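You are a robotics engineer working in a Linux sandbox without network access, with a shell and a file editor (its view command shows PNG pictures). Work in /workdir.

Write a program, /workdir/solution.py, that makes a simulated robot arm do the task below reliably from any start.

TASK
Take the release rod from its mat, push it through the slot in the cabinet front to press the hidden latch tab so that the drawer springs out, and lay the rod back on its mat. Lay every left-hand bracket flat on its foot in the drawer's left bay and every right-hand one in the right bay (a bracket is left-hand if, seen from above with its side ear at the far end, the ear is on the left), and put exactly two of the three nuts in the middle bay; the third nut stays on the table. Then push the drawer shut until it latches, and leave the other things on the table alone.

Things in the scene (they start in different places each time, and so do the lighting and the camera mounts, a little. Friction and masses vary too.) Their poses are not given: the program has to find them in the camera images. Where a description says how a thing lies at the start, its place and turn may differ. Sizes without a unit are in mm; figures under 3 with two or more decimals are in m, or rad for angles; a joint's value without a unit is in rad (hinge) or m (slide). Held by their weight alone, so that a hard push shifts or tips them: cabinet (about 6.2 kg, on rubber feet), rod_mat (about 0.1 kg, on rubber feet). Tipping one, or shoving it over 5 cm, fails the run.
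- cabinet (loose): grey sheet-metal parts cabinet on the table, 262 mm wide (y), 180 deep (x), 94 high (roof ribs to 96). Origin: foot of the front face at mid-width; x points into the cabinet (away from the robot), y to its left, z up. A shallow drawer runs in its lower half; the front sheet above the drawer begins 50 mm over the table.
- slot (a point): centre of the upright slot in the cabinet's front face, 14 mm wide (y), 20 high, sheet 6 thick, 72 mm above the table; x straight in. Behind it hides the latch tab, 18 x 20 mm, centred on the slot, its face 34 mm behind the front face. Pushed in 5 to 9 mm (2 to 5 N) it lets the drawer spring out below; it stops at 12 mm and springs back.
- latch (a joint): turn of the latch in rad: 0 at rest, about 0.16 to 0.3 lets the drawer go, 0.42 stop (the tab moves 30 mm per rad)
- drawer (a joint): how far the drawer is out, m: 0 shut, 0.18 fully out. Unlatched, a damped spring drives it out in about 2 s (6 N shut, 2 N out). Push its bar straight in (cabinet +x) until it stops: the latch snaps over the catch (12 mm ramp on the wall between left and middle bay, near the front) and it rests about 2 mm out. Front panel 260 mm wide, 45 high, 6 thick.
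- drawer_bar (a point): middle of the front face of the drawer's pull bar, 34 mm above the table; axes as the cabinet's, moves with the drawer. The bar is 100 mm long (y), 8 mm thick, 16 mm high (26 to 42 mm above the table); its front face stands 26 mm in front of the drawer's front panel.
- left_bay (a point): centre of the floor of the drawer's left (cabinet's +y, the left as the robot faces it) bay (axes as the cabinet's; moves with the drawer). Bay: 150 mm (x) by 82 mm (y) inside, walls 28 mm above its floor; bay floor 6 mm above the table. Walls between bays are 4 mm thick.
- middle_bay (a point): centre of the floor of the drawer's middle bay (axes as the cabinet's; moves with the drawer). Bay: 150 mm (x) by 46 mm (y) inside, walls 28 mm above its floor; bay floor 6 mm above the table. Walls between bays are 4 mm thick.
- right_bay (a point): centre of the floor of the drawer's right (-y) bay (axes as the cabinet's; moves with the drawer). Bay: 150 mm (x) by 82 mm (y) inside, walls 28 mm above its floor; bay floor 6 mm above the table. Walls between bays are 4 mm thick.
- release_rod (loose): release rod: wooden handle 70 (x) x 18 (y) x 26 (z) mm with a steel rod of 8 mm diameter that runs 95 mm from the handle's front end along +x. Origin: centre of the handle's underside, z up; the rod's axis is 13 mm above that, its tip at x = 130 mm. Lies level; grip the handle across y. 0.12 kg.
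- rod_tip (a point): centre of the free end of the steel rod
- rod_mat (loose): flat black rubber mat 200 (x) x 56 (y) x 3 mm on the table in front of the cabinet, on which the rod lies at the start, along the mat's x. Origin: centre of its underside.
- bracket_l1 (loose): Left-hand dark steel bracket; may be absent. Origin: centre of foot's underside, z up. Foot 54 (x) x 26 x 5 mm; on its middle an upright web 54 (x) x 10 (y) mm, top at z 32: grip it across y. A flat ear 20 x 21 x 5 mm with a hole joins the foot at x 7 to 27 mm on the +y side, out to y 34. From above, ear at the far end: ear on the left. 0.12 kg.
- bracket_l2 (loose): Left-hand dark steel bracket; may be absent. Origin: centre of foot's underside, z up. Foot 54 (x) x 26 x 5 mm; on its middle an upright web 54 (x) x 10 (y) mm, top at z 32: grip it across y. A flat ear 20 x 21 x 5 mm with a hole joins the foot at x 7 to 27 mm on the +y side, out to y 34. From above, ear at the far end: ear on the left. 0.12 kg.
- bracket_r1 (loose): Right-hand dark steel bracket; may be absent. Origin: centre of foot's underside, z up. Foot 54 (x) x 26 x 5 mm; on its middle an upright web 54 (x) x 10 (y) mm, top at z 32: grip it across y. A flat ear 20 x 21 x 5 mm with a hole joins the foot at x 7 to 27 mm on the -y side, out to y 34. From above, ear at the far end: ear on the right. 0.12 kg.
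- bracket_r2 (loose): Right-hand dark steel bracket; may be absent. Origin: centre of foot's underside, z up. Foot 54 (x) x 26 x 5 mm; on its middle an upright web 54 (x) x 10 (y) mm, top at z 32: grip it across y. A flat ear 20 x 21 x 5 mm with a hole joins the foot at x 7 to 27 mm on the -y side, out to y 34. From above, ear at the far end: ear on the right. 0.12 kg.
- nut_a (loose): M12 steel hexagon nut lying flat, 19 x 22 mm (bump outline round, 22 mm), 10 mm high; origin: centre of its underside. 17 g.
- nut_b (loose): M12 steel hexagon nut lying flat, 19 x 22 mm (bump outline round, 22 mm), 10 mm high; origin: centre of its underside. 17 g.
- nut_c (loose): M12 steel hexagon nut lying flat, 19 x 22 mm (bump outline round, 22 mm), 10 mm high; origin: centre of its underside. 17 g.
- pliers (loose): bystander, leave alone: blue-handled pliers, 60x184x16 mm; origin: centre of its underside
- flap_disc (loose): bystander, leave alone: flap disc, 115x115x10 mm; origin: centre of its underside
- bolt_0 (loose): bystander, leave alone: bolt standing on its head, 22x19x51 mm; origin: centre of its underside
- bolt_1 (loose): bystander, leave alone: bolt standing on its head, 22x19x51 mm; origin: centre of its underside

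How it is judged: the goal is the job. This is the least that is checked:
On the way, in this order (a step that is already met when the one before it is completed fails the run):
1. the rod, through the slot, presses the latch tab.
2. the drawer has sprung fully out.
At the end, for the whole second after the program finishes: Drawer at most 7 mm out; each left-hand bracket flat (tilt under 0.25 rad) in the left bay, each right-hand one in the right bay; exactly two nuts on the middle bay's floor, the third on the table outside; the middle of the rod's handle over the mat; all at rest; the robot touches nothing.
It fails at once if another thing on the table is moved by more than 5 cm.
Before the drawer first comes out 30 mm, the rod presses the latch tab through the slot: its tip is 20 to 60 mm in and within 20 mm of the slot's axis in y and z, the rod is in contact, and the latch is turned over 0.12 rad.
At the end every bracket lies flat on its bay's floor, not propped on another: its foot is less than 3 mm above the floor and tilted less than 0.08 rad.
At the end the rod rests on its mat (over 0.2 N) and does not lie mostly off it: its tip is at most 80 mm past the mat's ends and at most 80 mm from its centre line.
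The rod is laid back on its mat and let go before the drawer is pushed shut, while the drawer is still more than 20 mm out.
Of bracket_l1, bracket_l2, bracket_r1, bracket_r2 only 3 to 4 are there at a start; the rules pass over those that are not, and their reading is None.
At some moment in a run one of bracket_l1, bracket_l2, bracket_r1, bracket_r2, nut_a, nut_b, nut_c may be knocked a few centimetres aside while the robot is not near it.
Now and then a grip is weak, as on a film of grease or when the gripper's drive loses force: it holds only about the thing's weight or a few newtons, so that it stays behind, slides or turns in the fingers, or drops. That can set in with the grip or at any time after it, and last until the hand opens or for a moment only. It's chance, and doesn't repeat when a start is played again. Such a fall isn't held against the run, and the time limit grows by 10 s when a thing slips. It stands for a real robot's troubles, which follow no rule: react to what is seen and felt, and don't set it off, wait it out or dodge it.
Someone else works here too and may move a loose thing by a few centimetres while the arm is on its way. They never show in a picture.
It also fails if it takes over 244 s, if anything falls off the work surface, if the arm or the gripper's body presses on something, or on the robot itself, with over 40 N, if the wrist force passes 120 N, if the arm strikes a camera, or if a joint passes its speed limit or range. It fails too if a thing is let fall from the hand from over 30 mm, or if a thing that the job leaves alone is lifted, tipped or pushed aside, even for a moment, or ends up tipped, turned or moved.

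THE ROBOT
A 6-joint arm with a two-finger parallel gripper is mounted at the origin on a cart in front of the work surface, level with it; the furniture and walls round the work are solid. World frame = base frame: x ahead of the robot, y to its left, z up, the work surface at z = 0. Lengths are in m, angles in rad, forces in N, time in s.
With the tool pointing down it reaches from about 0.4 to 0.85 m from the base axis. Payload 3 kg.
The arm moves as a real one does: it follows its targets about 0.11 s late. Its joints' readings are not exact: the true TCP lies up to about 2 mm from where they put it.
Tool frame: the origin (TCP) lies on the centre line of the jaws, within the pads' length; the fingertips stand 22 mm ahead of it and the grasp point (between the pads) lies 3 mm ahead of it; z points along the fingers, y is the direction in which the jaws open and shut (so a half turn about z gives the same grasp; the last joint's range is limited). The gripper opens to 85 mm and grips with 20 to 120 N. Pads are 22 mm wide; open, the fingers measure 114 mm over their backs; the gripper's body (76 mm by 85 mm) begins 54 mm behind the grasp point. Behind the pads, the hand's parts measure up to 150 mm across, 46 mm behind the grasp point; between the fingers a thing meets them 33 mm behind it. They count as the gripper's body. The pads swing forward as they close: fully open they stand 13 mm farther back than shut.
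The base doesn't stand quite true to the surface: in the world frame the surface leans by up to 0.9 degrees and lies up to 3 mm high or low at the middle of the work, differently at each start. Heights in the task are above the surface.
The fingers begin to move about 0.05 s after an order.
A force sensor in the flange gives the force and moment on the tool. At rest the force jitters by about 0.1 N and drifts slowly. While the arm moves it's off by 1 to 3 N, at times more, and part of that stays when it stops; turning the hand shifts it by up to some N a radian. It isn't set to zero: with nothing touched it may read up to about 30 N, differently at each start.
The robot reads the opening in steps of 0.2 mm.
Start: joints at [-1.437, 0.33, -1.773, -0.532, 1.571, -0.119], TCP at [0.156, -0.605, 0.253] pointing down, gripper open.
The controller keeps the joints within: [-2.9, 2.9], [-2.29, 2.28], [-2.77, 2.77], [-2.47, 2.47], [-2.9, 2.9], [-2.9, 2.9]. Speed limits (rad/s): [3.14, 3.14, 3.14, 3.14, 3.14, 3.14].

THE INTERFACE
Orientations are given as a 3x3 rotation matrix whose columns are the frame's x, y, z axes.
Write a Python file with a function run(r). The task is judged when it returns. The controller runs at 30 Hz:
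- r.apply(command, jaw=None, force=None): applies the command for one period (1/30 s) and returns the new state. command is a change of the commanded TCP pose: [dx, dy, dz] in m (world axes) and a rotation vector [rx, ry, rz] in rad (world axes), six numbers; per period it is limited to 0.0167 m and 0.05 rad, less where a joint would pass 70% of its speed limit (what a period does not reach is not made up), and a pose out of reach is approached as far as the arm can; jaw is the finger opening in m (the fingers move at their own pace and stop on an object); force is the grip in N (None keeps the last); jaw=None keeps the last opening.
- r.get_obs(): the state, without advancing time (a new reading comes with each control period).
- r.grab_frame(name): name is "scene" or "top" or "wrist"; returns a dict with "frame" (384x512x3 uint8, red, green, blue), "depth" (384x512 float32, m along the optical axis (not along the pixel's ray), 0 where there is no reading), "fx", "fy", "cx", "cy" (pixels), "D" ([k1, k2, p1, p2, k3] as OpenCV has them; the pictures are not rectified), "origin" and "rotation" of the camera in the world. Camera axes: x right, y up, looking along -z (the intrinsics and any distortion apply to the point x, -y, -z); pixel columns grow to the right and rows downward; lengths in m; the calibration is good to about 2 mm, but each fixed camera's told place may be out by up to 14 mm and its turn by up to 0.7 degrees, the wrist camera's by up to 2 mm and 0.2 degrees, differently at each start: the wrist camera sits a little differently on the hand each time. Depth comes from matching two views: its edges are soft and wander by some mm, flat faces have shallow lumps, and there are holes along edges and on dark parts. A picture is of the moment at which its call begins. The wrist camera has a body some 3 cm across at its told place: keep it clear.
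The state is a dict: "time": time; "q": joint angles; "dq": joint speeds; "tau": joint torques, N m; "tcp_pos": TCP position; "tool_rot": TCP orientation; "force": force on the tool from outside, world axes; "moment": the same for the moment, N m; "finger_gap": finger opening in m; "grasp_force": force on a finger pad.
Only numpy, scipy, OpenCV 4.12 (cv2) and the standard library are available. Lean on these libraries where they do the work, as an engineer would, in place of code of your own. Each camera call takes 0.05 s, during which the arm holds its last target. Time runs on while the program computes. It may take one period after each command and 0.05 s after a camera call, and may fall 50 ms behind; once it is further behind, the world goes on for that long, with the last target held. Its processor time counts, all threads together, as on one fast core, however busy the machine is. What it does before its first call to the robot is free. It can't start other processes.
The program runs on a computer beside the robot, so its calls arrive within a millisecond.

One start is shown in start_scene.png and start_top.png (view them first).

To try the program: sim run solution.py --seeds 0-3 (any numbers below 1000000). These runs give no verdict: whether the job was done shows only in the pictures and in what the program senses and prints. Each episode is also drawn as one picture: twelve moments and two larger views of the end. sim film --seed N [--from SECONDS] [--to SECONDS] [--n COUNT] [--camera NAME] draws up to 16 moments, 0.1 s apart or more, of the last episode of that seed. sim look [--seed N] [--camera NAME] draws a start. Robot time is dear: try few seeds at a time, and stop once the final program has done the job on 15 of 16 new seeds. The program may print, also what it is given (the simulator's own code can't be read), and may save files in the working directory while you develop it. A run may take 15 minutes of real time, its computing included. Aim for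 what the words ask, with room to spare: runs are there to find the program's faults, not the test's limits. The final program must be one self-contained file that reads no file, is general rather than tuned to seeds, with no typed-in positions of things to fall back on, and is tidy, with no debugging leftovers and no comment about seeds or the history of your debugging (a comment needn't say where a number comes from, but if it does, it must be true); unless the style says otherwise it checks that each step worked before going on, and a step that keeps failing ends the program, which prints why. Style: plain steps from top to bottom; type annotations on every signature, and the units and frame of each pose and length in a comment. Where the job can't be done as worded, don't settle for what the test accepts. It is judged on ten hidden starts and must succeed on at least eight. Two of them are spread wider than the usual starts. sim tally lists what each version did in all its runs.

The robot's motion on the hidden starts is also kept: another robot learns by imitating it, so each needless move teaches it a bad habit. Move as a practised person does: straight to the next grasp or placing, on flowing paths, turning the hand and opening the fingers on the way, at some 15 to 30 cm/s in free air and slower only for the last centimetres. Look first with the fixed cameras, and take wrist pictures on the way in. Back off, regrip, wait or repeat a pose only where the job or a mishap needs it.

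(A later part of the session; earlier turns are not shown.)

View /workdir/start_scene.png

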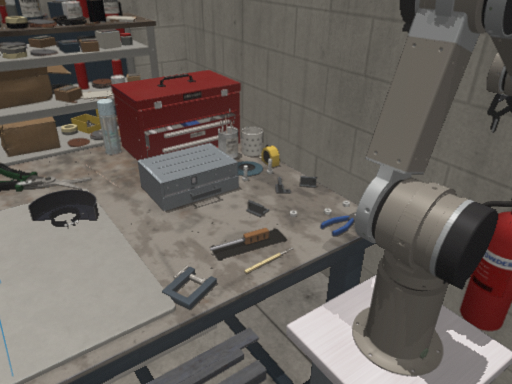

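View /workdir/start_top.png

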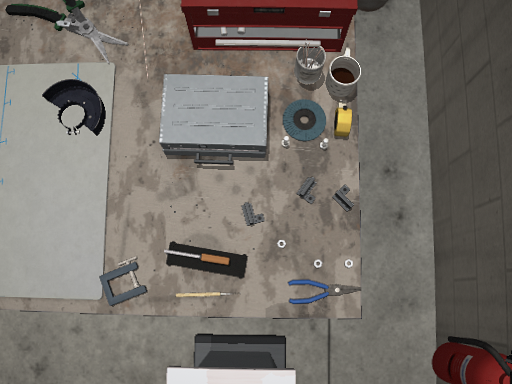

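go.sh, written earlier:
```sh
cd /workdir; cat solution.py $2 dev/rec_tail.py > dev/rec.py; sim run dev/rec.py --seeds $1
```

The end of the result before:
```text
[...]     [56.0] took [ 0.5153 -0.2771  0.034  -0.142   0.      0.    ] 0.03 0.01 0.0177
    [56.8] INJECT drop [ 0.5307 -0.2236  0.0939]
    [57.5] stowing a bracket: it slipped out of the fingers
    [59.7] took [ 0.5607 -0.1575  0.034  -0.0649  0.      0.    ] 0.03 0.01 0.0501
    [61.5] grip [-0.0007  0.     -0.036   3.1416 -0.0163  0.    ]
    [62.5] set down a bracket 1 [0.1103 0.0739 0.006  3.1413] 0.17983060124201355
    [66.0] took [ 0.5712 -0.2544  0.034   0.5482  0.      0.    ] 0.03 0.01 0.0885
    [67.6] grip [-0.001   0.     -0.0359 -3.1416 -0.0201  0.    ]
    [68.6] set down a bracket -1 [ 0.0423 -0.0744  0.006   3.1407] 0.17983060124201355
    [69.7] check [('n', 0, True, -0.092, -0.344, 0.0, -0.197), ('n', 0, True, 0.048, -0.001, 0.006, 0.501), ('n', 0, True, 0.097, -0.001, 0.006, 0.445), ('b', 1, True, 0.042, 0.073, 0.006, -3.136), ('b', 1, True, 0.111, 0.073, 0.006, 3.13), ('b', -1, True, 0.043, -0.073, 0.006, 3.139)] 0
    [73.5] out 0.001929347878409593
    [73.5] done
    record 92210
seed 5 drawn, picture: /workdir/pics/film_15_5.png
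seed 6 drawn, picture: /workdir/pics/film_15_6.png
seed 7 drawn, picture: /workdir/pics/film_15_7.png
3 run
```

```bash
cd /workdir && wc -l solution.py && sed -n 1,520p solution.py
```

```bash
cd /workdir && sed -n 520,1050p solution.py
```

```bash
cd /workdir && sed -n 1050,1600p solution.py
```

```bash
cd /workdir && cat dev/go.sh dev/rec_tail.py dev/stress.py dev/rp.py dev/ed.py; sim tally; ls data pics; df -h . | tail -1; ulimit -f
```

```text
1577 solution.py
"""Open the cabinet's drawer with the release rod, stow the brackets and two nuts, shut the drawer.

The steps are at the end of the file: run() calls them in order. The top camera gives the layout;
wrist pictures taken on the way to each grasp and placing give the exact poses.

Lengths are in m, angles in rad, forces in N, times in s. A Pose is a 4x4 matrix. Frames:
  table    the world frame, levelled onto the measured work surface (z is the height over it);
           every pose and point is in this frame unless its comment names another
  hand     at the TCP, x as the tool's, y along the jaws' travel, z from the fingers to the wrist
  cabinet  as in the task; the drawer frame is the same frame drawn out with the drawer
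  rod      at the middle of the handle, on the rod's axis, x towards the tip
  part     a bracket's or nut's own frame, as in the task (a nut's x points to a corner)
A "grip" is the pose of a held thing in the hand frame.
"""
from __future__ import annotations

from collections.abc import Callable
from dataclasses import dataclass
from functools import lru_cache
from itertools import product
from typing import Any

import cv2
import numpy as np
from numpy.linalg import inv, norm
from scipy.optimize import least_squares
from scipy.spatial.transform import Rotation

Array = np.ndarray
Pose = np.ndarray

cv2.setNumThreads(1)

# Motion
PERIOD = 1 / 30         # s
FAST = 0.27             # m/s, in free air
BRISK = 0.16            # m/s, going down towards things
SLOW = 0.10             # m/s, the last centimetres to a grasp
CREEP = 0.025           # m/s, up to a contact
TURN_RATE = 1.35        # rad/s
RAMP = 0.36             # s, to get up to speed
ROD_YAW = 2.2           # rad, the most that the hand is turned to take the rod tip first
GRIP_FORCE = 60.0       # N
BUMP = 10.0             # N, a change of force that means an unplanned contact
TRIES = 6

# Hand
FINGERTIP = 0.022       # m, hand frame: the fingertips' distance below the TCP
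FINGER = 0.0145         # m, thickness of a finger
PAD = 0.011             # m, half the width of a pad
LENS = np.array([0.084, 0.013, 0.120])  # m, hand frame: the wrist camera
LEAN = -0.45            # rad, the hand's pitch with the rod, so that the camera sees the slot ahead
CARRY = 0.060           # m, least height of a carried thing's underside
CRUISE = 0.115          # m, least height of the empty hand's TCP between things
HOVER = 0.075           # m, height of the TCP at the last picture before a grasp

# Things. A shape is a list of boxes: centre x y z and half sizes x y z, in m.
CABINET = np.array([[0.090, 0, 0.048, 0.090, 0.131, 0.048]])        # cabinet frame
DRAWER = np.array([[-0.003, 0, 0.0255, 0.003, 0.130, 0.0225],       # drawer frame: panel, bar, walls
                   [-0.028, 0, 0.034, 0.004, 0.050, 0.008],
                   [0.152, 0, 0.020, 0.002, 0.113, 0.014],
                   *[[0.075, y, 0.020, 0.075, 0.002, 0.014] for y in (-0.111, -0.025, 0.025, 0.111)]])
ROD = np.array([[0, 0, 0, 0.035, 0.009, 0.013],                     # rod frame: handle, steel
                [0.0825, 0, 0, 0.0475, 0.004, 0.004]])
LEFT_BRACKET = np.array([[0, 0, 0.0025, 0.027, 0.013, 0.0025],      # part frame: foot, web, ear
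                         [0, 0, 0.016, 0.027, 0.005, 0.016],
                         [0.017, 0.0235, 0.0025, 0.010, 0.0105, 0.0025]])
NUT = np.array([[0, 0, 0.005, 0.0105, 0.0095, 0.005]])              # part frame
MAT = np.array([[0, 0, 0.0015, 0.100, 0.028, 0.0015]])              # the mat's own frame
ROD_TIP = 0.130         # m, rod frame x
ROD_ON_MAT = -0.030     # m, mat frame x of the handle's middle with the whole rod on the mat
SLOT_HEIGHT = 0.072     # m, cabinet frame z
TAB = 0.034             # m, cabinet frame x of the latch tab's face
BAR = -0.032            # m, drawer frame x of the bar's front face
TRAVEL = 0.180          # m, how far the drawer comes out
AJAR = 0.012            # m; a drawer that is farther out than this is unlatched
FLOOR = 0.006           # m, drawer frame z of the bays' floor
BAY_LENGTH = 0.150      # m, from drawer frame x = 0
SIDE_BAY = 0.068        # m, drawer frame y of the left bay's centre; the right one mirrors it
BRACKET_SEATS = (0.041, 0.109, 0.034, 0.116)    # m, drawer frame x, the best first
NUT_SEATS = (0.048, 0.098, 0.036, 0.110)        # m, drawer frame x, the best first

# Plan-view grid over the arm's reach
CELL = 0.002                            # m
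GRID_CORNER = np.array([0.24, -0.46])   # m, table frame x and y
GRID_SHAPE = (340, 460)


class Failure(Exception):
    """The job can't go on."""


class Mishap(Exception):
    """A step went wrong in a way that another try may mend."""


# ---------------------------------------------------------------- geometry

def frame(x: float = 0, y: float = 0, z: float = 0, yaw: float = 0, pitch: float = 0, roll: float = 0) -> Pose:
    pose = np.eye(4)
    pose[:3, :3] = Rotation.from_euler("ZYX", [yaw, pitch, roll]).as_matrix()
    pose[:3, 3] = x, y, z
    return pose


def numbers(pose: Pose) -> Array:
    """The arguments of frame() that give this pose."""
    return np.r_[pose[:3, 3], Rotation.from_matrix(pose[:3, :3]).as_euler("ZYX")]


def along(origin: Array, direction: Array) -> Pose:
    """The pose at a point (m) with x along a direction and y level."""
    dx, dy, dz = direction / norm(direction)
    return frame(*origin, np.arctan2(dy, dx), -np.arcsin(dz))


def yaw_of(pose: Pose) -> float:
    return float(np.arctan2(pose[1, 0], pose[0, 0]))


def wrap(angle: float, period: float = 2 * np.pi) -> float:
    return (angle + period / 2) % period - period / 2


def at_height(pose: Pose, z: float) -> Pose:
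    moved = pose.copy()
    moved[2, 3] = z
    return moved


def apart(a: Pose, b: Pose) -> float:
    """Distance in plan view, m."""
    return float(norm(a[:2, 3] - b[:2, 3]))


def out_of(pose: Pose, points: Array) -> Array:
    """Points (m) given in the frame of the pose, expressed in its parent frame."""
    return cv2.transform(points.reshape(1, -1, 3), pose[:3]).reshape(points.shape) if points.size else points


def into(pose: Pose, points: Array) -> Array:
    """Points (m) expressed in the frame of the pose."""
    return out_of(inv(pose), points)


def between(values: Array, low: float, high: float) -> Array:
    return (values > low) & (values < high)


def thinned(points: Array, count: int) -> Array:
    return points[::len(points) // count + 1]


def broad_face(points: Array, least: int) -> Pose | None:
    """The face across x, 6 cm or more wide, on which at least `least` points (m) crowd; its pose at y = 0."""
    x, y, _ = points[np.argsort(points[:, 0])].T
    counts = np.searchsorted(x, x + 0.006) - np.arange(len(x))
    if counts.max(initial=0) < least:
        return None
    line = np.array([0.0, x[counts.argmax()] + 0.003])
    for band in (0.008, 0.006, 0.005):      # m
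        on = np.abs(x - np.polyval(line, y)) < band
        width = np.ptp(np.percentile(y[on], [5, 95]))
        line = np.polyfit(y[on], x[on], 1) if width > 0.12 else np.array([0.0, np.median(x[on])])
    return frame(x=line[1], yaw=-np.arctan(line[0])) if width > 0.06 else None


def corners(shape: Array) -> Array:
    return (shape[:, None, :3] + np.array(list(product((-1, 1), repeat=3))) * shape[:, None, 3:]).reshape(-1, 3)


def top_faces(shape: Array, spacing: float) -> Array:
    """Points about `spacing` (m) apart on the tops of a shape's boxes."""
    return np.array([[x, y, box[2] + box[5]] for box in shape
                     for x in box[0] + np.linspace(-box[3], box[3], 2 + int(2 * box[3] / spacing))
                     for y in box[1] + np.linspace(-box[4], box[4], 2 + int(2 * box[4] / spacing))])


ROOF = top_faces(CABINET, 0.006)            # m, cabinet frame
DRAWER_RIM = top_faces(DRAWER, 0.005)       # m, drawer frame


def distance_to(shape: Array, points: Array) -> Array:
    """Signed distance (m) from points in the shape's frame to its surface."""
    beyond = np.abs(points.T[:, None] - shape.T[:3, :, None]) - shape.T[3:, :, None]
    return (norm(np.maximum(beyond, 0), axis=0) + np.minimum(beyond.max(0), 0)).min(0)


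def fit_shape(shape: Array, points: Array, pose: Pose, free: list[int], gates: tuple[float, ...]) -> tuple[Pose, float]:
    """Lay a shape onto points, moving it from `pose` only in the `free` numbers of its own frame.

    Each round uses the points within the next gate (m) of the surface. Also returns the share of
    the points that end within 2 mm of it.
    """
    points = thinned(points, 400).astype(float)
    units = np.array([0.001, 0.001, 0.001, 0.015, 0.015, 0.015])[free]      # m and rad

    def step(values: Array) -> Pose:
        change = np.zeros(6)
        change[free] = values * units
        return frame(*change)

    def misfit(values: Array, near: Array) -> Array:
        return np.r_[distance_to(shape, into(step(values), near)) * 1000, 0.15 * values]

    for gate in gates:
        near = into(pose, points)
        near = near[np.abs(distance_to(shape, near)) < gate]
        if len(near) < 30:
            return pose, 0.0
        result = least_squares(misfit, np.zeros(len(free)), args=(near,), loss="soft_l1", f_scale=gate * 300,
                               x_scale=gate * 500, max_nfev=4)
        pose = pose @ step(result.x)
    return pose, float(np.mean(np.abs(distance_to(shape, into(pose, points))) < 0.002))


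def fit_line(points: Array, heading: Array) -> Pose:
    """A pose on the line through points (m), with x along it, roughly towards `heading`."""
    line = cv2.fitLine(thinned(points, 500).astype(np.float32), cv2.DIST_HUBER, 0.002, 1e-4, 1e-3).ravel().astype(float)
    return along(line[3:], line[:3] * np.copysign(1, line[:3] @ heading))


def fit_plane(points: Array, bands: tuple[float, ...]) -> tuple[Array, Array]:
    """The plane z = ax + by + c (m) near z = 0, fitted in narrowing bands (m), and the points on it."""
    plane = np.zeros(3)
    for band in bands:
        on = points[np.abs(points[:, 2] - points[:, :2] @ plane[:2] - plane[2]) < band]
        if len(on) < 200:
            return np.zeros(3), on[:0]
        plane = np.linalg.lstsq(np.c_[on[:, :2], np.ones(len(on))], on[:, 2], rcond=None)[0]
    return plane, on


def plane_frame(plane: Array) -> Pose:
    return frame(z=plane[2], pitch=-np.arctan(plane[0]), roll=np.arctan(plane[1]))


def oblong(points: Array) -> tuple[Pose, float, float]:
    """Plan-view rectangle round points: pose (x along it, z at their median), length, width (m)."""
    (x, y), (a, b), degrees = cv2.minAreaRect(points[:, :2].astype(np.float32) * 1000)
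    yaw = np.radians(degrees) + (np.pi / 2 if b > a else 0)
    return frame(x / 1000, y / 1000, np.median(points[:, 2]), wrap(yaw, np.pi)), max(a, b) / 1000, min(a, b) / 1000


def cells(points: Array) -> tuple[Array, ...]:
    """Grid row and column of points; those beyond the grid land on its rim."""
    return tuple(np.clip(((points[..., k] - GRID_CORNER[k]) / CELL).astype(np.int32), 0, GRID_SHAPE[k] - 1)
                 for k in (0, 1))


def cell_points(chosen: Array, heights: Array) -> Array:
    rows, columns = np.nonzero(chosen)
    return np.c_[GRID_CORNER + (np.c_[rows, columns] + 0.5) * CELL, heights[rows, columns]]


def footprint(points: Array) -> Array:
    image = np.zeros(GRID_SHAPE, np.uint8)
    image[cells(points)] = 1
    return image


def square(size: int) -> Array:
    return np.ones((size, size), np.uint8)


def clusters(points: Array, least: int) -> list[Array]:
    """Groups of at least `least` points that hang together in plan view."""
    label = cv2.connectedComponents(cv2.dilate(footprint(points), square(2)))[1][cells(points)]
    return [points[label == k] for k in np.flatnonzero(np.bincount(label) >= least)]


# ---------------------------------------------------------------- the arm

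def last_joint(hand: Pose) -> float:
    """About the angle of the arm's last joint at a hand pose."""
    x, y, _ = hand[:3, 3] + 0.205 * hand[:3, 2]     # m, the wrist
    return float(np.arctan2(y, x) - np.arcsin(0.074 / np.hypot(x, y)) - yaw_of(hand))


def within_reach(hand: Pose) -> bool:
    """Whether the elbow and the wrist have room at a hand pose; the lengths (m) are the arm's links."""
    upper, fore = 0.362, 0.315
    wrist = hand[:3, 3] + 0.205 * hand[:3, 2]
    heading = last_joint(hand) + yaw_of(hand)
    outward = np.array([np.cos(heading), np.sin(heading), 0])
    lean = np.arctan2(-hand[:3, 2] @ outward, hand[2, 2])
    out, up = wrist @ outward - 0.232 * np.cos(lean), wrist[2] - 0.232 * np.sin(lean) - 0.276   # joint 4 from joint 2
    span = np.hypot(out, up)
    if not 0.15 < span < 0.66 or up < -0.16 or abs(last_joint(hand)) > 2.7 or abs(yaw_of(hand)) > 2.6:
        return False
    forearm = np.arctan2(out, up) + np.arccos((span ** 2 + fore ** 2 - upper ** 2) / (2 * span * fore))
    return np.pi / 2 - lean - forearm > -2.42


@dataclass
class Stroke:
    """A straight move that starts and ends smoothly. Strokes that overlap in time round their corner."""
    change: Array       # the six numbers of frame(), m and rad
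    ramp: float         # s
    duration: float     # s
    clock: float = 0.0  # s

    def still_to_go(self) -> Array:
        def run_up(t: float) -> float:
            u = min(max(t / self.ramp, 0.0), 1.0)
            return self.ramp * (u ** 3 - u ** 4 / 2) + max(t - self.ramp, 0.0)

        cruise = self.duration - self.ramp
        return self.change * (1 - (run_up(self.clock) - run_up(self.clock - cruise)) / cruise)


class Arm:
    """Moves the hand in the table frame by overlapping strokes."""
    TOOL_TO_HAND = np.diag([1.0, -1.0, -1.0, 1.0])

    def __init__(self, robot: Any) -> None:
        self.robot = robot
        self.state = robot.get_obs()
        self.table = np.eye(4)          # the table frame in the world frame
        self.sent = self.hand           # commanded hand pose, world frame
        self.goal = self.hand           # hand pose once all strokes have ended
        self.strokes: list[Stroke] = []
        self.jaw = self.gap             # ordered opening, m
        self.held_width = 0.0           # m; 0 with an empty hand

    @property
    def hand(self) -> Pose:
        """The measured hand pose."""
        tool = np.eye(4)
        tool[:3, :3], tool[:3, 3] = self.state["tool_rot"], self.state["tcp_pos"]
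        return inv(self.table) @ tool @ self.TOOL_TO_HAND

    @property
    def gap(self) -> float:
        """The measured opening, m."""
        return self.state["finger_gap"]

    def target(self) -> Pose:
        """The hand pose that the strokes ask for now."""
        return frame(*(numbers(self.goal) - sum(stroke.still_to_go() for stroke in self.strokes)))

    def add_stroke(self, change: Array, speed: float) -> None:
        cruise = max(norm(change[:3]) / speed, norm(change[3:]) / TURN_RATE)
        ramp = RAMP * np.sqrt(np.clip(speed / FAST, 0.3, 1.0))
        if cruise < ramp:
            cruise = ramp = max(np.sqrt(cruise * ramp), 0.1)
        self.strokes.append(Stroke(change, ramp, cruise + ramp))

    def move(self, goal: Pose, speed: float = FAST) -> None:
        """Add a stroke from the present goal to a new one; speed in m/s."""
        self.add_stroke(numbers(goal) - numbers(self.goal), speed)
        self.goal = goal

    def set_table(self, table: Pose) -> None:
        """Adopt a better table frame (given in the world frame) without a jump of the hand."""
        self.table = table
        self.add_stroke(numbers(self.target()) - numbers(inv(table) @ self.sent), CREEP)

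    def tick(self, pace: float = 1.0) -> None:
        """One control period. The pace eases off where a joint gets fast, so that no command is cut short."""
        pace *= min(1.0, (1.65 / max(np.abs(self.state["dq"]).max(), 1e-3)) ** 2)
        for stroke in self.strokes:
            stroke.clock += PERIOD * pace
        self.strokes = [stroke for stroke in self.strokes if stroke.clock < stroke.duration]
        target = self.table @ self.target()
        shift = target[:3, 3] - self.sent[:3, 3]
        turn = Rotation.from_matrix(target[:3, :3] @ self.sent[:3, :3].T).as_rotvec()
        command = np.r_[shift, turn] / max(1.0, norm(shift) / 0.016, norm(turn) / 0.049)
        self.state = self.robot.apply(command, jaw=self.jaw, force=GRIP_FORCE)
        self.sent[:3, 3] += command[:3]
        self.sent[:3, :3] = Rotation.from_rotvec(command[3:]).as_matrix() @ self.sent[:3, :3]

    def run(self, lead: float = 0.0, limit: float = np.inf, unloaded: Array | None = None) -> bool:
        """Go on until `lead` s of the strokes are left.

        Stops and returns False once the force is `limit` N off `unloaded` (N, world axes; by default
        the present force). Raises a Mishap if the load leaves the fingers.
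        """
        unloaded = self.state["force"] if unloaded is None else unloaded
        while any(stroke.duration - stroke.clock > lead for stroke in self.strokes):
            self.tick()
            if norm(self.state["force"] - unloaded) > limit:
                self.strokes, self.goal = [], self.hand
                self.tick()
                return False
            if self.gap < self.held_width - 0.006:
                self.held_width = 0.0
                self.brake()
                raise Mishap("it slipped out of the fingers")
        return True

    def brake(self) -> None:
        for pace in np.linspace(0.9, 0.1, 7):
            self.tick(pace)
        self.goal, self.strokes = self.target(), []

    def wait(self, seconds: float) -> None:
        for _ in range(round(seconds / PERIOD)):
            self.tick()

    def close(self) -> None:
        self.jaw = 0.0
        self.wait(0.13)
        for _ in range(30):
            before = self.gap
            self.tick()
            if before - self.gap < 0.0003 and (self.state["grasp_force"] > 0 or self.gap < 0.003):
                break
        if norm(self.hand[:3, 3] - self.goal[:3, 3]) > 0.010:   # the controller has left some motion out
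            self.goal = self.hand
            self.sent = self.table @ self.goal

    def open(self, gap: float) -> None:
        """Let go; gap in m."""
        self.jaw, self.held_width = gap, 0.0
        for _ in range(30):
            self.tick()
            if self.gap > gap - 0.003:
                break


# ---------------------------------------------------------------- pictures

@lru_cache
def pixel_rays(fx: float, fy: float, cx: float, cy: float, distortion: tuple[float, ...]) -> Array:
    """Each pixel's ray, camera frame, at unit depth."""
    u, v = np.meshgrid(np.arange(512, dtype=np.float32), np.arange(384, dtype=np.float32))
    matrix = np.array([[fx, 0, cx], [0, fy, cy], [0, 0, 1]])
    flat = cv2.undistortPoints(cv2.merge([u, v]).reshape(-1, 1, 2), matrix, np.array(distortion)).reshape(384, 512, 2)
    return cv2.merge([flat[..., 0], -flat[..., 1], -np.ones_like(u)])


class View:
    """One picture, with a point (m, table frame) for each pixel. Pixel masks are flat."""

    def __init__(self, picture: dict[str, Any], table: Pose, hand: Pose) -> None:
        self.picture = picture
        self.hand = hand                # where the hand was at that moment
        self.depth = cv2.medianBlur(picture["depth"], 3)
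        self.hsv = cv2.cvtColor(picture["frame"], cv2.COLOR_RGB2HSV)
        camera = np.eye(4)
        camera[:3, :3], camera[:3, 3] = picture["rotation"], picture["origin"]
        self.camera = inv(table) @ camera
        rays = pixel_rays(picture["fx"], picture["fy"], picture["cx"], picture["cy"], tuple(picture["D"]))
        self.points = out_of(self.camera, rays * cv2.merge([self.depth] * 3)).reshape(-1, 3)
        self.z = self.points[:, 2].copy()
        self.valid = self.depth.ravel() > 0
        self.crisp = cv2.morphologyEx(self.depth, cv2.MORPH_GRADIENT, square(3)).ravel() < 0.004    # off the soft edges
        self.wooden = cv2.inRange(self.hsv, (4, 105, 35), (19, 255, 255)).ravel() > 0

    def where(self, mask: Array, every: int = 1) -> Array:
        """The points of the valid pixels in a mask."""
        return self.points.take(np.flatnonzero(mask & self.valid)[::every], axis=0)

    def level(self, plane: Array) -> None:
        """Bring the plane z = ax + by + c (m) to z = 0."""
        shear = np.eye(4)
        shear[2] -= plane[0], plane[1], 0, plane[2]
        self.points, self.camera = out_of(shear, self.points), shear @ self.camera
        self.z = self.points[:, 2].copy()

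    def drop_fingers(self, held_width: float) -> None:
        """Blank out the hand, but not a load of this width (m) between the pads."""
        close = np.flatnonzero(self.valid & (self.depth.ravel() < 0.175))
        x, y, z = np.ascontiguousarray(into(self.hand, self.points.take(close, axis=0)).T)
        pads = (np.abs(x) < PAD + 0.005) & between(np.abs(y), held_width / 2 - 0.001, 0.07) & (z > -FINGERTIP - 0.005)
        links = (np.abs(x) < 0.03) & (np.abs(y) < 0.09) & (z > 0.014)
        fingers = np.zeros(self.depth.shape, np.uint8)
        fingers.ravel()[close[pads | links]] = 1
        self.valid &= cv2.dilate(fingers, square(7)).ravel() == 0

    def pixels(self, points: Array) -> tuple[Array, Array, Array]:
        """For points: the flat pixel index, whether it is in the picture, and the depth, m."""
        ahead = into(self.camera, points).astype(float) * [1, -1, -1]
        picture, (rows, columns) = self.picture, self.depth.shape
        matrix = np.array([[picture["fx"], 0, picture["cx"]], [0, picture["fy"], picture["cy"]], [0, 0, 1]])
        u, v = cv2.projectPoints(ahead, np.zeros(3), np.zeros(3), matrix, picture["D"])[0].reshape(-1, 2).round().T
        inside = between(u, -1, columns) & between(v, -1, rows) & (np.hypot(*ahead.T[:2]) < ahead[:, 2])
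        return np.where(inside, v * columns + u, 0).astype(int), inside, ahead[:, 2]

    def heights_at(self, points: Array) -> Array:
        """The z (m) that the camera sees in the direction of each point; NaN where it sees nothing."""
        pixels, inside, _ = self.pixels(points)
        return np.where(inside & self.valid[pixels], self.z[pixels], np.nan)


# ---------------------------------------------------------------- finding things

@dataclass(eq=False)
class Part:
    kind: str           # "bracket" or "nut"
    pose: Pose
    side: int = 0       # a bracket's hand: 1 left, -1 right, 0 not known yet
    seen: bool = True   # whether the wrist camera has seen it where it is
    ear_known: bool = False

    @property
    def certain(self) -> bool:
        return self.seen and (self.ear_known or self.kind == "nut")

    @property
    def shape(self) -> Array:
        if self.kind == "nut":
            return NUT
        return LEFT_BRACKET * [1, self.side, 1, 1, 1, 1] if self.side else LEFT_BRACKET[:2]

    @property
    def upright(self) -> bool:
        return self.pose[2, 2] > 0.999


def spot_cabinet(view: View) -> Pose:
    """The cabinet in the top picture, by its roof."""
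    roof = between(view.z, 0.080, 0.110).reshape(view.depth.shape).astype(np.uint8)
    for group in clusters(view.where(cv2.morphologyEx(roof, cv2.MORPH_OPEN, square(5)).ravel() > 0), 3000):
        pose, length, width = oblong(group)
        if abs(length - 0.262) < 0.03 and abs(width - 0.180) < 0.03:
            rough = frame(*pose[:2, 3], 0, wrap(yaw_of(pose) + np.pi / 2, np.pi)) @ frame(x=-0.090)
            patch = cv2.morphologyEx(footprint(group), cv2.MORPH_CLOSE, square(5))
            outline = cell_points(patch > cv2.erode(patch, square(3)), np.zeros(GRID_SHAPE))
```

```text
            outline = cell_points(patch > cv2.erode(patch, square(3)), np.zeros(GRID_SHAPE))
            return fit_shape(CABINET * [1, 1, 0, 1, 1, 1], outline, rough, [0, 1, 3], (0.02, 0.02, 0.01))[0]
    raise Failure("the top camera doesn't show the cabinet")


def spot_rod(view: View) -> list[Pose]:
    """The rod, roughly, by its wooden handle: both ways round, the likelier one first."""
    steel = np.linspace([0.045, 0, 0.004], [0.120, 0, 0.004], 30)     # m, rod frame
    for group in clusters(view.where(view.wooden & between(view.z, 0.010, 0.090)), 80):
        pose, length, width = oblong(group)
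        if 0.035 < length < 0.085 and width < 0.040:
            ways = [pose @ frame(z=-0.012, yaw=yaw) for yaw in (0, np.pi)]
            return sorted(ways, key=lambda way: -np.nansum(np.minimum(view.heights_at(out_of(way, steel)), pose[2, 3])))
    return []


def spot_brackets(view: View) -> list[Part]:
    """Likely brackets in the top picture: short grey ridges."""
    x, y, _ = view.points.T
    parts = []
    for group in clusters(view.where(between(x * x + y * y, 0.36 ** 2, 0.88 ** 2) & between(view.z, 0.013, 0.2)), 30):
        pose, length, width = oblong(group)
        if 0.040 < length < 0.070 and width < 0.030 and 0.020 < group[:, 2].max() < 0.042:
            if np.median(view.hsv.reshape(-1, 3)[view.pixels(group)[0], 1]) < 70:
                parts.append(Part("bracket", at_height(pose, 0), seen=False))
    return parts


def spot_nuts(view: View) -> list[Part]:
    """The likeliest nuts in the top picture: bright rings on low bumps."""
    ring = cv2.circle(np.zeros((9, 9), np.uint8), (4, 4), 3, 1)
    round_it = between(np.hypot(*np.mgrid[-7:8, -7:8]), 5.2, 7.2)       # pixels
    light = np.log(view.hsv[..., 2].astype(np.float32) + 10)
    on_ring = (cv2.filter2D(light, -1, ring / ring.sum()) + cv2.erode(light, ring)) / 2
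    score = on_ring - np.maximum(light, cv2.filter2D(light, -1, round_it / round_it.sum()))
    z = view.z.reshape(score.shape).clip(-0.01, 0.05)
    bump = cv2.blur(z, (5, 5)) - cv2.filter2D(z, -1, round_it / round_it.sum())
    peaks = (score > 0.08) & (score == cv2.dilate(score, square(9))) & (bump > 0.002) & (cv2.dilate(z, square(13)) < 0.018)
    found = np.flatnonzero(peaks.ravel() & view.valid)
    found = found[between(norm(view.points[found, :2], axis=1), 0.36, 0.80)]
    return [Part("nut", frame(*view.points[pixel, :2]), seen=False) for pixel in found[np.argsort(-score.ravel()[found])][:3]]


def find_brackets(view: View, points: Array, support: Callable[[Array], Array]) -> list[Part]:
    """Brackets flat on their feet, among crisp points whose z (m) is the height over their support."""
    quarters = list(product((1, -1), repeat=2))
    ear = np.array(list(product(np.linspace(0.010, 0.024, 5), np.linspace(0.017, 0.031, 5), [0.005])))   # m, part frame
    found = []
    for web in clusters(points[between(points[:, 2], 0.029, 0.036)], 60):
        pose, length, width = oblong(web)
        if not (0.044 < length < 0.060 and 0.003 < width < 0.015):
            continue
        x, y, z = into(at_height(pose, 0), web).T
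        (slope, rise), (offset, height) = np.polyfit(x, np.c_[y, z], 1)
        if abs(rise) > 0.05 or abs(height - 0.032) > 0.002:
            continue
        pose = at_height(pose, support(pose[:3, 3])) @ frame(y=offset, yaw=np.arctan(slope))
        flanks = np.array(list(product(np.linspace(-0.02, 0.02, 5), (-0.013, 0.013), [0.032])))      # m, part frame
        if (view.heights_at(out_of(pose, flanks)) > pose[2, 3] + 0.028).sum() > 2:
            continue    # not a free-standing web, but a slice of something taller
        places = np.concatenate([ear * [end, side, 1] for end, side in quarters])
        z = view.heights_at(out_of(pose, places)).reshape(4, -1) - pose[2, 3]
        scores = between(z, 0.0036, 0.0075).mean(1) - (z < 0.0025).mean(1)
        runner_up, best = np.argsort(scores)[-2:]
        end, side = quarters[best]
        sure = scores[best] > -0.1 and scores[runner_up] < (scores[best] - 0.4 if scores[best] > 0.5 else -0.3)
        found.append(Part("bracket", pose @ frame(yaw=0 if end > 0 else np.pi), end * side if sure else 0))
    return found


def find_nuts(view: View, points: Array, support: Callable[[Array], Array]) -> list[Part]:
    """Nuts in full view, among points whose z (m) is the height over their support."""
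    radius = np.hypot(*np.mgrid[-5:6, -5:6]) * CELL
    ring, hole = between(radius, 0.0065, 0.0097), radius < 0.003
    rim = points[between(points[:, 2], 0.007, 0.0145)]
    score = cv2.filter2D(footprint(rim).astype(np.float32), -1, ring / ring.sum() - 0.3 * hole / hole.sum())
    circle = np.array([[np.cos(angle), np.sin(angle), 0] for angle in np.arange(24) * np.pi / 12])
    found = []
    for peak in cell_points((score > 0.72) & (score == cv2.dilate(score, square(9))), score):
        top = rim[(np.abs(rim[:, 0] - peak[0]) < 0.014) & (np.abs(rim[:, 1] - peak[1]) < 0.014) & (rim[:, 2] > 0.008)]
        if len(top) < 30 or any(apart(nut.pose, frame(*peak)) < 0.015 for nut in found):
            continue
        centre = np.r_[top[:, :2].mean(0), support(peak) + 0.010]
        on_rim, round_it = (view.heights_at(centre + size * circle) - support(peak) for size in (0.008, 0.016))
        if between(on_rim, 0.005, 0.0145).mean() > 0.9 and (round_it < 0.0065).mean() > 0.45:
            spokes = (top[:, :2] - centre[:2]) @ [1, 1j]
            outer = spokes[between(np.abs(spokes), 0.008, 0.0125)]
            found.append(Part("nut", frame(*centre[:2], support(peak), np.angle(np.sum(outer ** 6)) / 6)))
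    return found


def fit_bracket(view: View, shape: Array, points: Array, guesses: list[Pose]) -> Pose | None:
    """A bracket in any attitude: it must explain the points and fill no space that is seen to be empty."""
    inside = top_faces(shape - [0, 0, 0, 0.002, 0.002, 0.002], 0.006)
    inside = np.r_[inside, inside * [1, 1, 0.5]]

    def scored(guess: Pose, gates: tuple[float, ...]) -> tuple[float, Pose]:
        pose, share = fit_shape(shape, points, guess, [0, 1, 2, 3, 4, 5], gates)
        solid = out_of(pose, inside)
        return share - 2 * np.mean((view.heights_at(solid) < solid[:, 2] - 0.002) | (solid[:, 2] < 0)), pose

    rough = sorted((scored(guess, (0.03, 0.012)) for guess in guesses), key=lambda result: -result[0])
    score, pose = max((scored(pose, (0.008, 0.005, 0.003)) for _, pose in rough[:5]), key=lambda result: result[0])
    return pose if score > 0.6 else None


def fit_rod(view: View, guess: Pose) -> Pose | None:
    """The rod's pose from a wrist picture and a rough pose: the handle's front end and the line of the steel."""
    raised = view.crisp & (view.z > 0.009)
    handle, steel = view.where(raised & view.wooden, 2), view.where(raised & ~view.wooden, 2)
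    handle = handle[norm(handle - guess[:3, 3], axis=1) < 0.08]
    if len(handle) < 100:
        return None
    top = fit_line(handle, guess[:3, 0])
    for _ in range(2):
        x, _, z = into(top, handle).T
        top = fit_line(handle[z > np.percentile(z, 80) - 0.003], guess[:3, 0])
    x, y, z = into(top, steel).T
    ahead = x - np.percentile(into(top, handle)[:, 0], 99.5)
    steel = steel[between(ahead, 0.012, 0.085) & (np.hypot(y, z + 0.007) < 0.006 + 0.1 * ahead)]
    for band in (0.005, 0.003, 0.003):
        if len(steel) < 60:
            return None
        ridge = fit_line(steel, top[:3, 0])
        steel = steel[norm(into(ridge, steel)[:, 1:], axis=1) < band]
    if np.ptp(into(ridge, steel)[:, 0]) < 0.035 or ridge[:3, 0] @ top[:3, 0] < 0.98:
        return None
    _, y, z = into(ridge, view.camera[:3, 3])
    sink = -0.0033 / np.hypot(y, z)     # the axis lies 3.3 mm behind the side that the camera sees
    return ridge @ frame(np.percentile(into(ridge, handle)[:, 0], 99.5) - 0.034, sink * y, sink * z)


def find_slot(view: View, cabinet: Pose) -> Pose | None:
    """The slot's mouth: a hole in the front sheet, in the middle of a dark bezel."""
    step = 0.0005                       # m
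    ys = np.arange(-0.11, 0.11, step)   # m, cabinet frame
    y, z = np.meshgrid(ys, SLOT_HEIGHT + np.arange(0, 0.008, 0.0015))
    pixels, inside, expected = view.pixels(out_of(cabinet, np.c_[np.zeros(y.size), y.ravel(), z.ravel()]))
    behind = np.where(view.depth.ravel()[pixels] > 0, view.depth.ravel()[pixels] - expected, 1.0)   # m, behind the sheet
    rows = np.maximum(inside.reshape(y.shape).sum(0), 3)
    hole, solid, hidden = ((inside & test).reshape(y.shape).sum(0) / rows
                           for test in (behind > 0.006, np.abs(behind) < 0.005, behind < -0.008))
    light = (view.hsv.reshape(-1, 3)[pixels, 2] * inside).reshape(y.shape).sum(0) / rows
    offset = np.abs(np.arange(-30, 31) * step)
    slot, bezel, sheet = (between(offset, *span) for span in ((-1, 0.007), (0.0075, 0.0110), (0.0110, 0.0145)))
    openness = np.convolve(hole, slot / slot.sum(), "same") * (np.convolve(solid, sheet / sheet.sum(), "same") > 0.8)
    if openness.max() < 0.65 or hidden[np.abs(ys - ys[openness.argmax()]) < 0.013].max() > 0.3:
        return None
    contrast = np.convolve(light, sheet / sheet.sum() - bezel / bezel.sum(), "same")
    contrast[np.abs(ys - ys[openness.argmax()]) > 0.002] = 0
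    return cabinet @ frame(y=ys[(contrast if contrast.max() > 3 else openness).argmax()], z=SLOT_HEIGHT)


class Scene:
    """What is known about the table, kept up to date from the wrist pictures."""

    def __init__(self, arm: Arm, top_table: Pose, cabinet: Pose, rod: Pose) -> None:
        self.arm = arm
        self.top_table = top_table      # the table frame in the world frame, as the top camera has it
        self.cabinet = cabinet
        self.out = 0.002                # m, how far the drawer is out
        self.rod = rod
        self.mat = at_height(rod, 0) @ frame(x=-ROD_ON_MAT)
        self.parts: list[Part] = []
        self.lost: list[Part] = []      # dropped or gone from their places, with their last known poses
        self.bracket_count = 0          # how many there were at the start
        self.heights = np.full(GRID_SHAPE, np.nan, np.float32)      # m; NaN where not seen yet
        self.surface = np.empty((0, 3))                             # m, world frame: points of the table

    @property
    def drawer(self) -> Pose:
        return self.cabinet @ frame(x=-self.out)

    def look(self) -> View:
        """Take a wrist picture and update the table frame, the cabinet, the parts and the heights."""
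        arm = self.arm
        arm.state = arm.robot.get_obs()
        view = View(arm.robot.grab_frame("wrist"), arm.table, arm.hand)
        view.drop_fingers(arm.held_width)
        ground = view.where(view.valid, 97)
        ground[:, 2] -= self.support(ground)
        learning = len(self.surface) < 1200
        plane, surface = fit_plane(ground, (0.015, 0.005, 0.002) if learning else (0.0025, 0.0015))
        if learning and len(surface):
            self.surface = np.r_[self.surface, out_of(arm.table, thinned(surface, 400))]
            arm.set_table(plane_frame(fit_plane(self.surface, (0.05,))[0]))
        view.level(plane)
        self.track_cabinet(view)
        self.track_parts(view)
        if not arm.held_width:
            tops = view.where(view.crisp & (view.z > -0.008), 2)
            self.heights[cells(tops)] = tops[:, 2]
        return view

    def track_cabinet(self, view: View) -> None:
        """The drawer's panel, bar and walls give the turn and the sideways place, the front sheet the rest."""
        points = view.where(view.crisp & between(view.z, 0.016, 0.090), 3)
        local = into(self.cabinet, points)      # m, cabinet frame, as are the sheet and the panel
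        x, y, z = np.ascontiguousarray(local.T)
        sheet = broad_face(local[(z > 0.056) & (np.abs(x) < 0.05) & (np.abs(y) < 0.125)], 250)
        panel = broad_face(local[between(z, 0.043, 0.0495) & between(x, -TRAVEL - 0.06, 0.045) & (np.abs(y) < 0.125)], 70)
        face = self.cabinet if sheet is None else self.cabinet @ sheet
        drawer = face @ frame(x=-self.out) if panel is None else self.cabinet @ panel @ frame(x=0.003)

        x, y, z = np.ascontiguousarray(into(drawer, points).T)
        bar = y[between(x, BAR - 0.004, BAR + 0.012) & between(z, 0.034, 0.045) & (np.abs(y) < 0.11)]
        ends = np.percentile(bar, [0.5, 99.5]) if len(bar) > 100 else np.zeros(2)
        if 0.092 < np.ptp(ends) < 0.106:
            drawer = drawer @ frame(y=ends.mean())
        near = between(x, BAR - 0.01, max(-into(face, drawer[:3, 3])[0] - 0.005, 0.002)) & (np.abs(y) < 0.14) & (z < 0.05)
        if near.sum() > 1000 and np.ptp(np.percentile(y[near], [2, 98])) > 0.12:
            free, best = [1, 3] if panel is None else [0, 1, 3], 0.35
            for guess in [drawer @ frame(y=shift) for shift in (0, -0.015, 0.015, -0.03, 0.03)]:    # m; it may have been moved
                pose, share = fit_shape(DRAWER, points[near], guess, free, (0.010, 0.003))
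                if share > best:
                    drawer, best = pose, share
                if best > 0.55:
                    break

        if apart(drawer, self.drawer) > 0.006:      # what stands in the drawer goes with it
            for part in self.parts:
                if self.bay_of(part) is not None and part.pose[2, 3] > FLOOR / 2:
                    part.pose[:] = drawer @ inv(self.drawer) @ part.pose
        out = into(drawer, face[:3, 3])[0]
        at_an_end = abs(out - self.out) < 0.045 and not AJAR < self.out < TRAVEL - 0.005
        if panel is not None and (sheet is not None or not at_an_end):      # else the cabinet has gone with it
            self.out = float(np.clip(out, 0, TRAVEL + 0.002))
        self.cabinet = drawer @ frame(x=self.out)

    def support(self, points: Array) -> Array:
        """Height (m) of what lies under points: the drawer's floor or the table."""
        x, y, _ = into(self.drawer, points).T
        return np.where(between(x, 0, BAY_LENGTH) & (np.abs(y) < 0.113), FLOOR, 0.0)

    def furniture(self, points: Array) -> Array:
        """Which points belong to the cabinet or to the drawer's panel, bar and walls."""
        x, y, z = np.ascontiguousarray(into(self.drawer, points).T)
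        y = np.abs(y)
        walls = ((np.abs(y - 0.025) < 0.004) | (y > 0.107) | (x > BAY_LENGTH - 0.002)) & (z < 0.036)
        catch = (np.abs(y - 0.025) < 0.006) & between(x, 0.015, 0.042) & (z < 0.048)
        return (between(x, self.out - 0.003, self.out + 0.19) & (y < 0.136)
                | between(x, -0.009, 0.002) & (y < 0.133) & (z < 0.050)
                | between(x, BAR - 0.003, 0) & (y < 0.053) & (z < 0.044)
                | between(x, 0, BAY_LENGTH + 0.007) & (y < 0.116) & (walls | catch))

    def track_parts(self, view: View) -> None:
        chosen = np.flatnonzero(view.valid & ~view.wooden & between(view.z, 0.0072, 0.045))
        chosen = chosen[~self.furniture(view.points.take(chosen, axis=0))]
        points = view.points.take(chosen, axis=0)
< truncated lines 250-278 >
...not old.side:
                old.pose, old.side, old.seen, old.ear_known = new.pose, new.side, True, new.side != 0
            elif old.upright or not same:   # the ear is hidden, so its end is known only if the bracket hasn't moved
                old.ear_known &= bool(same) and apart(old.pose, new.pose) < 0.008 and abs(facing) > 0.9
                old.pose, old.seen = new.pose @ frame(yaw=np.pi * (facing < 0)), True
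        for part in unmatched:
            if has_left(part):
                self.lose(part)
            elif part.kind == "bracket" and part.upright and is_askew(part):
                part.seen = False

    def add_hints(self, hints: list[Part]) -> None:
        """Take on those of the top camera's finds that aren't known yet."""
        self.parts += [hint for hint in hints if self.bay_of(hint) is None
                       and all(apart(hint.pose, part.pose) > 0.02 for part in self.parts)]

    def lose(self, part: Part) -> None:
        """The part isn't where it was thought to be. A spare nut or a false hint needn't be looked for."""
        if part in self.parts:
            self.parts.remove(part)
        if part.kind == "nut":
            needed = self.bay_of(part) is not None or len(self.every("nut")) < 2
        else:
            needed = part.side != 0 or len(self.every("bracket")) < self.bracket_count
        if needed and part not in self.lost:
            self.lost.append(part)

    def strays(self, view: View) -> list[Array]:
        """Bracket-sized heaps of points that belong to nothing known."""
        points = view.where(view.crisp & ~view.wooden & between(view.z, 0.004, 0.095))
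        points = points[~self.furniture(points) & (points[:, 2] > self.support(points) + 0.003)]
        for shape, pose in [(ROD, self.rod), *((part.shape, part.pose) for part in self.parts if part.upright and part.certain)]:
            points = points[distance_to(shape, into(pose, points)) > 0.003]
        heaps = []
        for group in sorted(clusters(points, 150), key=len, reverse=True):
            middle = np.median(group, axis=0)
            if oblong(group)[1] < 0.10 and group[:, 2].max() > 0.018 and all(norm(middle - np.median(heap, axis=0)) > 0.03 for heap in heaps):
                heaps.append(points[norm(points[:, :2] - middle[:2], axis=1) < 0.042])
        return heaps

    def track_fallen(self, view: View, part: Part) -> bool:
        """Find a bracket that doesn't stand on its foot: where it was last seen, or among the strays."""
        heaps = sorted(self.strays(view), key=lambda heap: norm(heap.mean(0)[:2] - part.pose[:2, 3]))[:2]
        attitudes = ((0, 0), (0, 0.7), (0, -0.7), (0, 1.3), (0, -1.6), (0, -2.4), (1.57, 0), (-1.57, 0))     # pitch, roll
        for heap, side in product(heaps, [part.side] if part.side else [1, -1]):
            shape = Part("bracket", part.pose, side).shape
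            pose = fit_bracket(view, shape, heap, [part.pose]) if part in self.parts and part.certain else None
            if pose is None:
                centre = frame(z=-0.006) @ oblong(heap)[0]
                pose = fit_bracket(view, shape, heap, [centre @ frame(yaw=k * np.pi / 2, pitch=pitch, roll=side * roll) @ frame(z=-0.014)
                                                       for k in range(4) for pitch, roll in attitudes])
            if pose is not None:
                part.pose, part.side, part.seen, part.ear_known = pose, side, True, True
                self.lost = [other for other in self.lost if other is not part]
                if part not in self.parts:
                    self.parts.append(part)
                return True
        return False

    def track_rod(self, view: View) -> bool:
        """Find the rod where it lies."""
        for guess in spot_rod(view) or [self.rod]:
            pose = fit_rod(view, guess)
            if pose is not None:
                self.rod = pose
                return True
        return False

    def track_mat(self, view: View) -> None:
        """Shift the mat by as little as explains the dark patch that is seen of it."""
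        brightness = view.hsv[..., 2].ravel()
        points = view.where(between(view.z, 0.0018, 0.005) & (brightness < 0.5 * np.percentile(brightness[::97], 75)), 2)
        groups = clusters(points[distance_to(MAT, into(self.mat, points)) < 0.06], 250)
        if not groups:
            return
        pose, length, width = oblong(np.concatenate(groups))
        if 0.11 < length < 0.22 and 0.05 < width < 0.075:
            pose = frame(*pose[:2, 3], 0, yaw_of(self.mat) + wrap(yaw_of(pose) - yaw_of(self.mat), np.pi))
            slack = max(MAT[0, 3] - length / 2, 0)
            self.mat = pose @ frame(x=np.clip(into(pose, self.mat[:3, 3])[0], -slack, slack))

    def forget(self, shape: Array, pose: Pose) -> None:
        """Take a lifted thing off the height map."""
        points = cell_points(self.heights > 0.002, self.heights)
        own = points[distance_to(shape, into(pose, points)) < 0.005]
        self.heights[cells(own)] = self.support(own)

    def obstacles(self, near: Pose, radius: float) -> Array:
        """Points on top of whatever stands within `radius` (m) of a pose."""
        solid = cv2.medianBlur(np.nan_to_num(self.heights), 3)
        points = np.r_[cell_points(solid > 0.002, solid), out_of(self.cabinet, ROOF), out_of(self.drawer, DRAWER_RIM)]
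        return points[norm(points[:, :2] - near[:2, 3], axis=1) < radius]

    def neighbours(self, shape: Array, pose: Pose) -> Array:
        """The obstacle points round a thing, without its own and those of the flat ground."""
        points = self.obstacles(pose, 0.17)
        return points[(distance_to(shape, into(pose, points)) > 0.005) & (points[:, 2] > self.support(points) + 0.0042)]

    def bay_of(self, part: Part) -> int | None:
        """1, 0 or -1 for the left, middle or right bay; None outside the drawer."""
        x, y, _ = into(self.drawer, part.pose[:3, 3])   # m, drawer frame
        if not (0 < x < BAY_LENGTH and abs(y) < 0.113):
            return None
        return int(np.sign(y)) if abs(y) > 0.025 else 0

    def every(self, kind: str) -> list[Part]:
        return [part for part in self.parts if part.kind == kind]

    def stowed(self, part: Part) -> bool:
        """Whether the part stands flat in the bay that is meant for it."""
        return part.upright and self.bay_of(part) == part.side and (part.side != 0 or part.kind == "nut")

    def seat_room(self, bay: int, seat: float) -> float:
        """Distance (m) along a bay from a seat (m, drawer frame x) to the nearest part in that bay."""
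        spans = [into(self.drawer, out_of(part.pose, corners(part.shape)))[:, 0] for part in self.parts if self.bay_of(part) == bay]
        return min((max(x.min() - seat, seat - x.max()) for x in spans), default=1.0)

    def rod_on_mat(self) -> bool:
        x, y, z, yaw, _, _ = numbers(inv(self.mat) @ self.rod)
        return -0.07 < x * np.cos(yaw) < 0.01 and abs(y) < 0.022 and z < 0.021 and abs(wrap(yaw, np.pi)) < 0.25


# ---------------------------------------------------------------- planning grasps and places

@dataclass
class Grasp:
    hand: Pose
    opening: float      # m, on the way in
    width: float        # m, of the thing between the pads
    room: float = 1.0   # m, from the hand to the nearest other thing


def hand_room(hand: Pose, opening: float, obstacles: Array) -> float:
    """Least sideways distance (m) from obstacle points to a hand, open by `opening` (m), that comes in along its z."""
    x, y, z = into(hand, obstacles).T
    up = z + FINGERTIP      # m, over the fingertips
    half_x = np.interp(up, [0.036, 0.044, 0.066, 0.070], [PAD + 0.001, 0.020, 0.020, 0.038])
    half_y = np.interp(up, [0.0, 0.036, 0.044, 0.082], [*(opening / 2 + np.array([0.010, FINGER, 0.033])), 0.066])
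    fingers = np.maximum(np.abs(x) - half_x, np.abs(y) - half_y)[up > -0.002].min(initial=1.0)
    lens = out_of(hand, LENS)
    under_lens = obstacles[norm(obstacles[:, :2] - lens[:2], axis=1) < 0.03, 2].max(initial=0.0)
    return float(min(fingers, lens[2] - 0.025 - under_lens))


def fingertips(opening: float) -> Array:
    """The outer corners (m, hand frame) of the fingertips at an opening (m)."""
    return np.array(list(product((-PAD, PAD), (-opening / 2 - 0.010, opening / 2 + 0.010), [-FINGERTIP])))


def pitch_to_stand(grip: Pose) -> float:
    """The hand's pitch at which the held part is upright."""
    return float(np.arctan2(-grip[0, 2], grip[2, 2]))


def plan_grasp(scene: Scene, part: Part) -> Grasp:
    """The grasp from above, with room round it, that turns the hand least on the way there and on to the bay."""
    if not part.upright:
        return plan_awkward_grasp(scene, part)
    obstacles = scene.neighbours(part.shape, part.pose)
    ahead = yaw_of(scene.cabinet)
    # A way to grasp is: shift along the hand's x, the fingertips' height over the underside, opening (all m), cost.
    if part.kind == "nut":
        width, turns, ends = 0.019, np.arange(6) * np.pi / 3, (ahead - np.pi / 2, ahead + np.pi / 2)
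        ways = [(0.0, 0.0035, 0.036, 0.0), *((shift, 0.0035, 0.028, 0.4 + 80 * abs(shift)) for shift in (0, -0.005, 0.005))]
    else:
        width, turns, ends = 0.010, (0, np.pi), (ahead,)
        ways = [(0.0, 0.012, 0.030, 0.0), *((shift, 0.017, 0.020, 0.4 + 60 * abs(shift)) for shift in (0, -0.008, 0.008, -0.016, 0.016))]
    options = []
    for yaw in (wrap(yaw_of(part.pose) + turn) for turn in turns):
        twist = max(abs(last_joint(frame(*part.pose[:3, 3], yaw))), abs(yaw))
        turning = abs(yaw - yaw_of(scene.arm.goal)) + 1.2 * min(abs(yaw - end) for end in ends) + 12 * max(twist - 2.4, 0)
        for shift, tip_height, opening, cost in ways if twist < 2.8 else []:
            hand = frame(*part.pose[:3, 3], yaw) @ frame(x=shift, z=tip_height + FINGERTIP)
            room = hand_room(hand, opening, obstacles)
            options.append((turning + cost + 600 * max(0.006 - room, 0) + 10 * (room < 0), Grasp(hand, opening, width, room)))
            if room > 0.006:
                break
    grasp = min(options, key=lambda option: option[0])[1]
    if grasp.room < 0 and part.kind == "bracket":
        return max(grasp, plan_awkward_grasp(scene, part), key=lambda grasp: grasp.room)
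    return grasp


def plan_awkward_grasp(scene: Scene, part: Part) -> Grasp:
    """For a fallen or hemmed-in bracket: across the web or end to end, so that pitching the hand stands it up."""
    obstacles = scene.neighbours(part.shape, part.pose)
    options = [(np.inf, Grasp(frame(*part.pose[:2, 3], HOVER), 0.030, 0.010, -1.0))]
    # A hold is: the part's axis along the jaws, its width, the opening, a point between the pads (m, part frame), cost.
    holds = [(1, 0.010, opening, [x, 0, 0.020], 20 * abs(x)) for x in (0, -0.012, 0.012) for opening in (0.028, 0.020)]
    holds += [(0, 0.054, opening, [0, 0, z], 0.6) for z in (0.010, 0.018) for opening in (0.070, 0.064)]
    for (axis, width, opening, point, cost), sign, pitch in product(holds, (1, -1), (0, 0.3, -0.3, 0.65, -0.65)):
        jaws = sign * part.pose[:3, axis]
        if abs(jaws[2]) > 0.72:
            continue
        hand = frame(*out_of(part.pose, np.array(point, float)), np.arctan2(-jaws[0], jaws[1]), 0, np.arcsin(jaws[2]))
        hand = hand @ frame(pitch=pitch) @ frame(z=FINGERTIP - 0.006)
        tips = out_of(hand, fingertips(opening))
        back_off = max((scene.support(tips) + 0.003 - tips[:, 2]).max(), 0) / hand[2, 2]
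        hand = hand @ frame(z=back_off)
        grip = inv(hand) @ part.pose
        to_stand = pitch_to_stand(grip)
        in_pads = into(part.pose, out_of(hand, fingertips(width)))[:, 2].min()      # m, part frame z of the fingertips
        if back_off > 0.008 or not within_reach(hand) or axis == 1 and in_pads < 0.006:
            continue
        room = hand_room(hand, opening, obstacles)
        cost += abs(to_stand) + 0.6 * abs(pitch) + (to_stand > 0.25) + 40 * back_off + 0.1 * abs(yaw_of(hand) - yaw_of(scene.arm.goal))
        options.append((cost + 300 * max(0.005 - room, 0) + 10 * (room < 0), Grasp(hand, opening, width, room)))
    return min(options, key=lambda option: option[0])[1]


def plan_rod_grasp(scene: Scene, lean: float) -> Grasp:
    """Across the handle, near the rod's centre of mass, with as much of a pitch `lean` as the arm allows."""
    obstacles = scene.neighbours(ROD, scene.rod)
    yaw = yaw_of(scene.rod) if abs(yaw_of(scene.rod)) < ROD_YAW else wrap(yaw_of(scene.rod) + np.pi)
    options = []
    for rod_x, opening in product((0.015, 0.0, 0.025, -0.015), (0.042, 0.032, 0.025)):    # m, rod frame; m
        x, y, z = out_of(scene.rod, np.array([rod_x, 0, 0]))
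        lowest = max(z - 0.009, scene.support(np.array([x, y, z])) + 0.004)     # m, the pads' lowest corner
        hands = [frame(x, y, lowest - PAD * np.sin(pitch) + FINGERTIP * np.cos(pitch), yaw, pitch) for pitch in np.linspace(lean, 0, 5)]
        hand = next((hand for hand in hands if within_reach(hand) and within_reach(at_height(hand, CRUISE))), hands[-1])
        options.append(Grasp(hand, opening, 0.021, hand_room(hand, opening, obstacles)))
        if options[-1].room > 0.004:
            break
    return max(options, key=lambda grasp: grasp.room)


def blocks_drawer(scene: Scene, part: Part, margin: float) -> bool:
    """Whether the drawer would come within `margin` (m) of the part, or of the fingers that take it."""
    outline = corners(part.shape)
    if part.kind == "bracket":
        outline = np.r_[outline, fingertips(0.030)]
        if not part.ear_known:
            outline = np.r_[outline, list(product((-0.027, 0.027), (-0.034, 0.034), [0]))]
    x, y, _ = into(scene.cabinet, out_of(part.pose, outline)).T
    by_panel = between(x, -TRAVEL - 0.006 - margin, 0) & (np.abs(y) < 0.130 + margin)
    by_bar = between(x, -TRAVEL + BAR - margin, 0) & (np.abs(y) < 0.050 + margin)
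    return scene.bay_of(part) is None and bool((by_panel | by_bar).any())


def hand_over(place: Pose, part: Part, grip: Pose, most_pitch: float) -> Pose:
    """The hand pose that rests a held part on a place, as upright as a pitch up to `most_pitch` makes it.

    A place is a level pose on the ground under the part, with the yaw that the hand is to have.
    """
    hand = frame(pitch=np.clip(pitch_to_stand(grip), -most_pitch, min(most_pitch, 0.3)))
    x, y, _ = out_of(hand @ grip, np.array([0, 0, 0.010]))
    lowest = min(out_of(hand @ grip, corners(part.shape))[:, 2].min(), out_of(hand, fingertips(0))[:, 2].min() - 0.002)
    return place @ frame(-x, -y, 0.0005 - lowest) @ hand


def onto_table(scene: Scene, part: Part, grip: Pose) -> Pose:
    """The hand pose that stands the held part on bare table near by, off the drawer's way."""
    taken = cv2.medianBlur((~(np.abs(scene.heights) < 0.0028)).astype(np.uint8), 3)
    taken |= cv2.dilate((cv2.medianBlur(np.nan_to_num(scene.heights), 3) > 0.055).astype(np.uint8), square(25))
```

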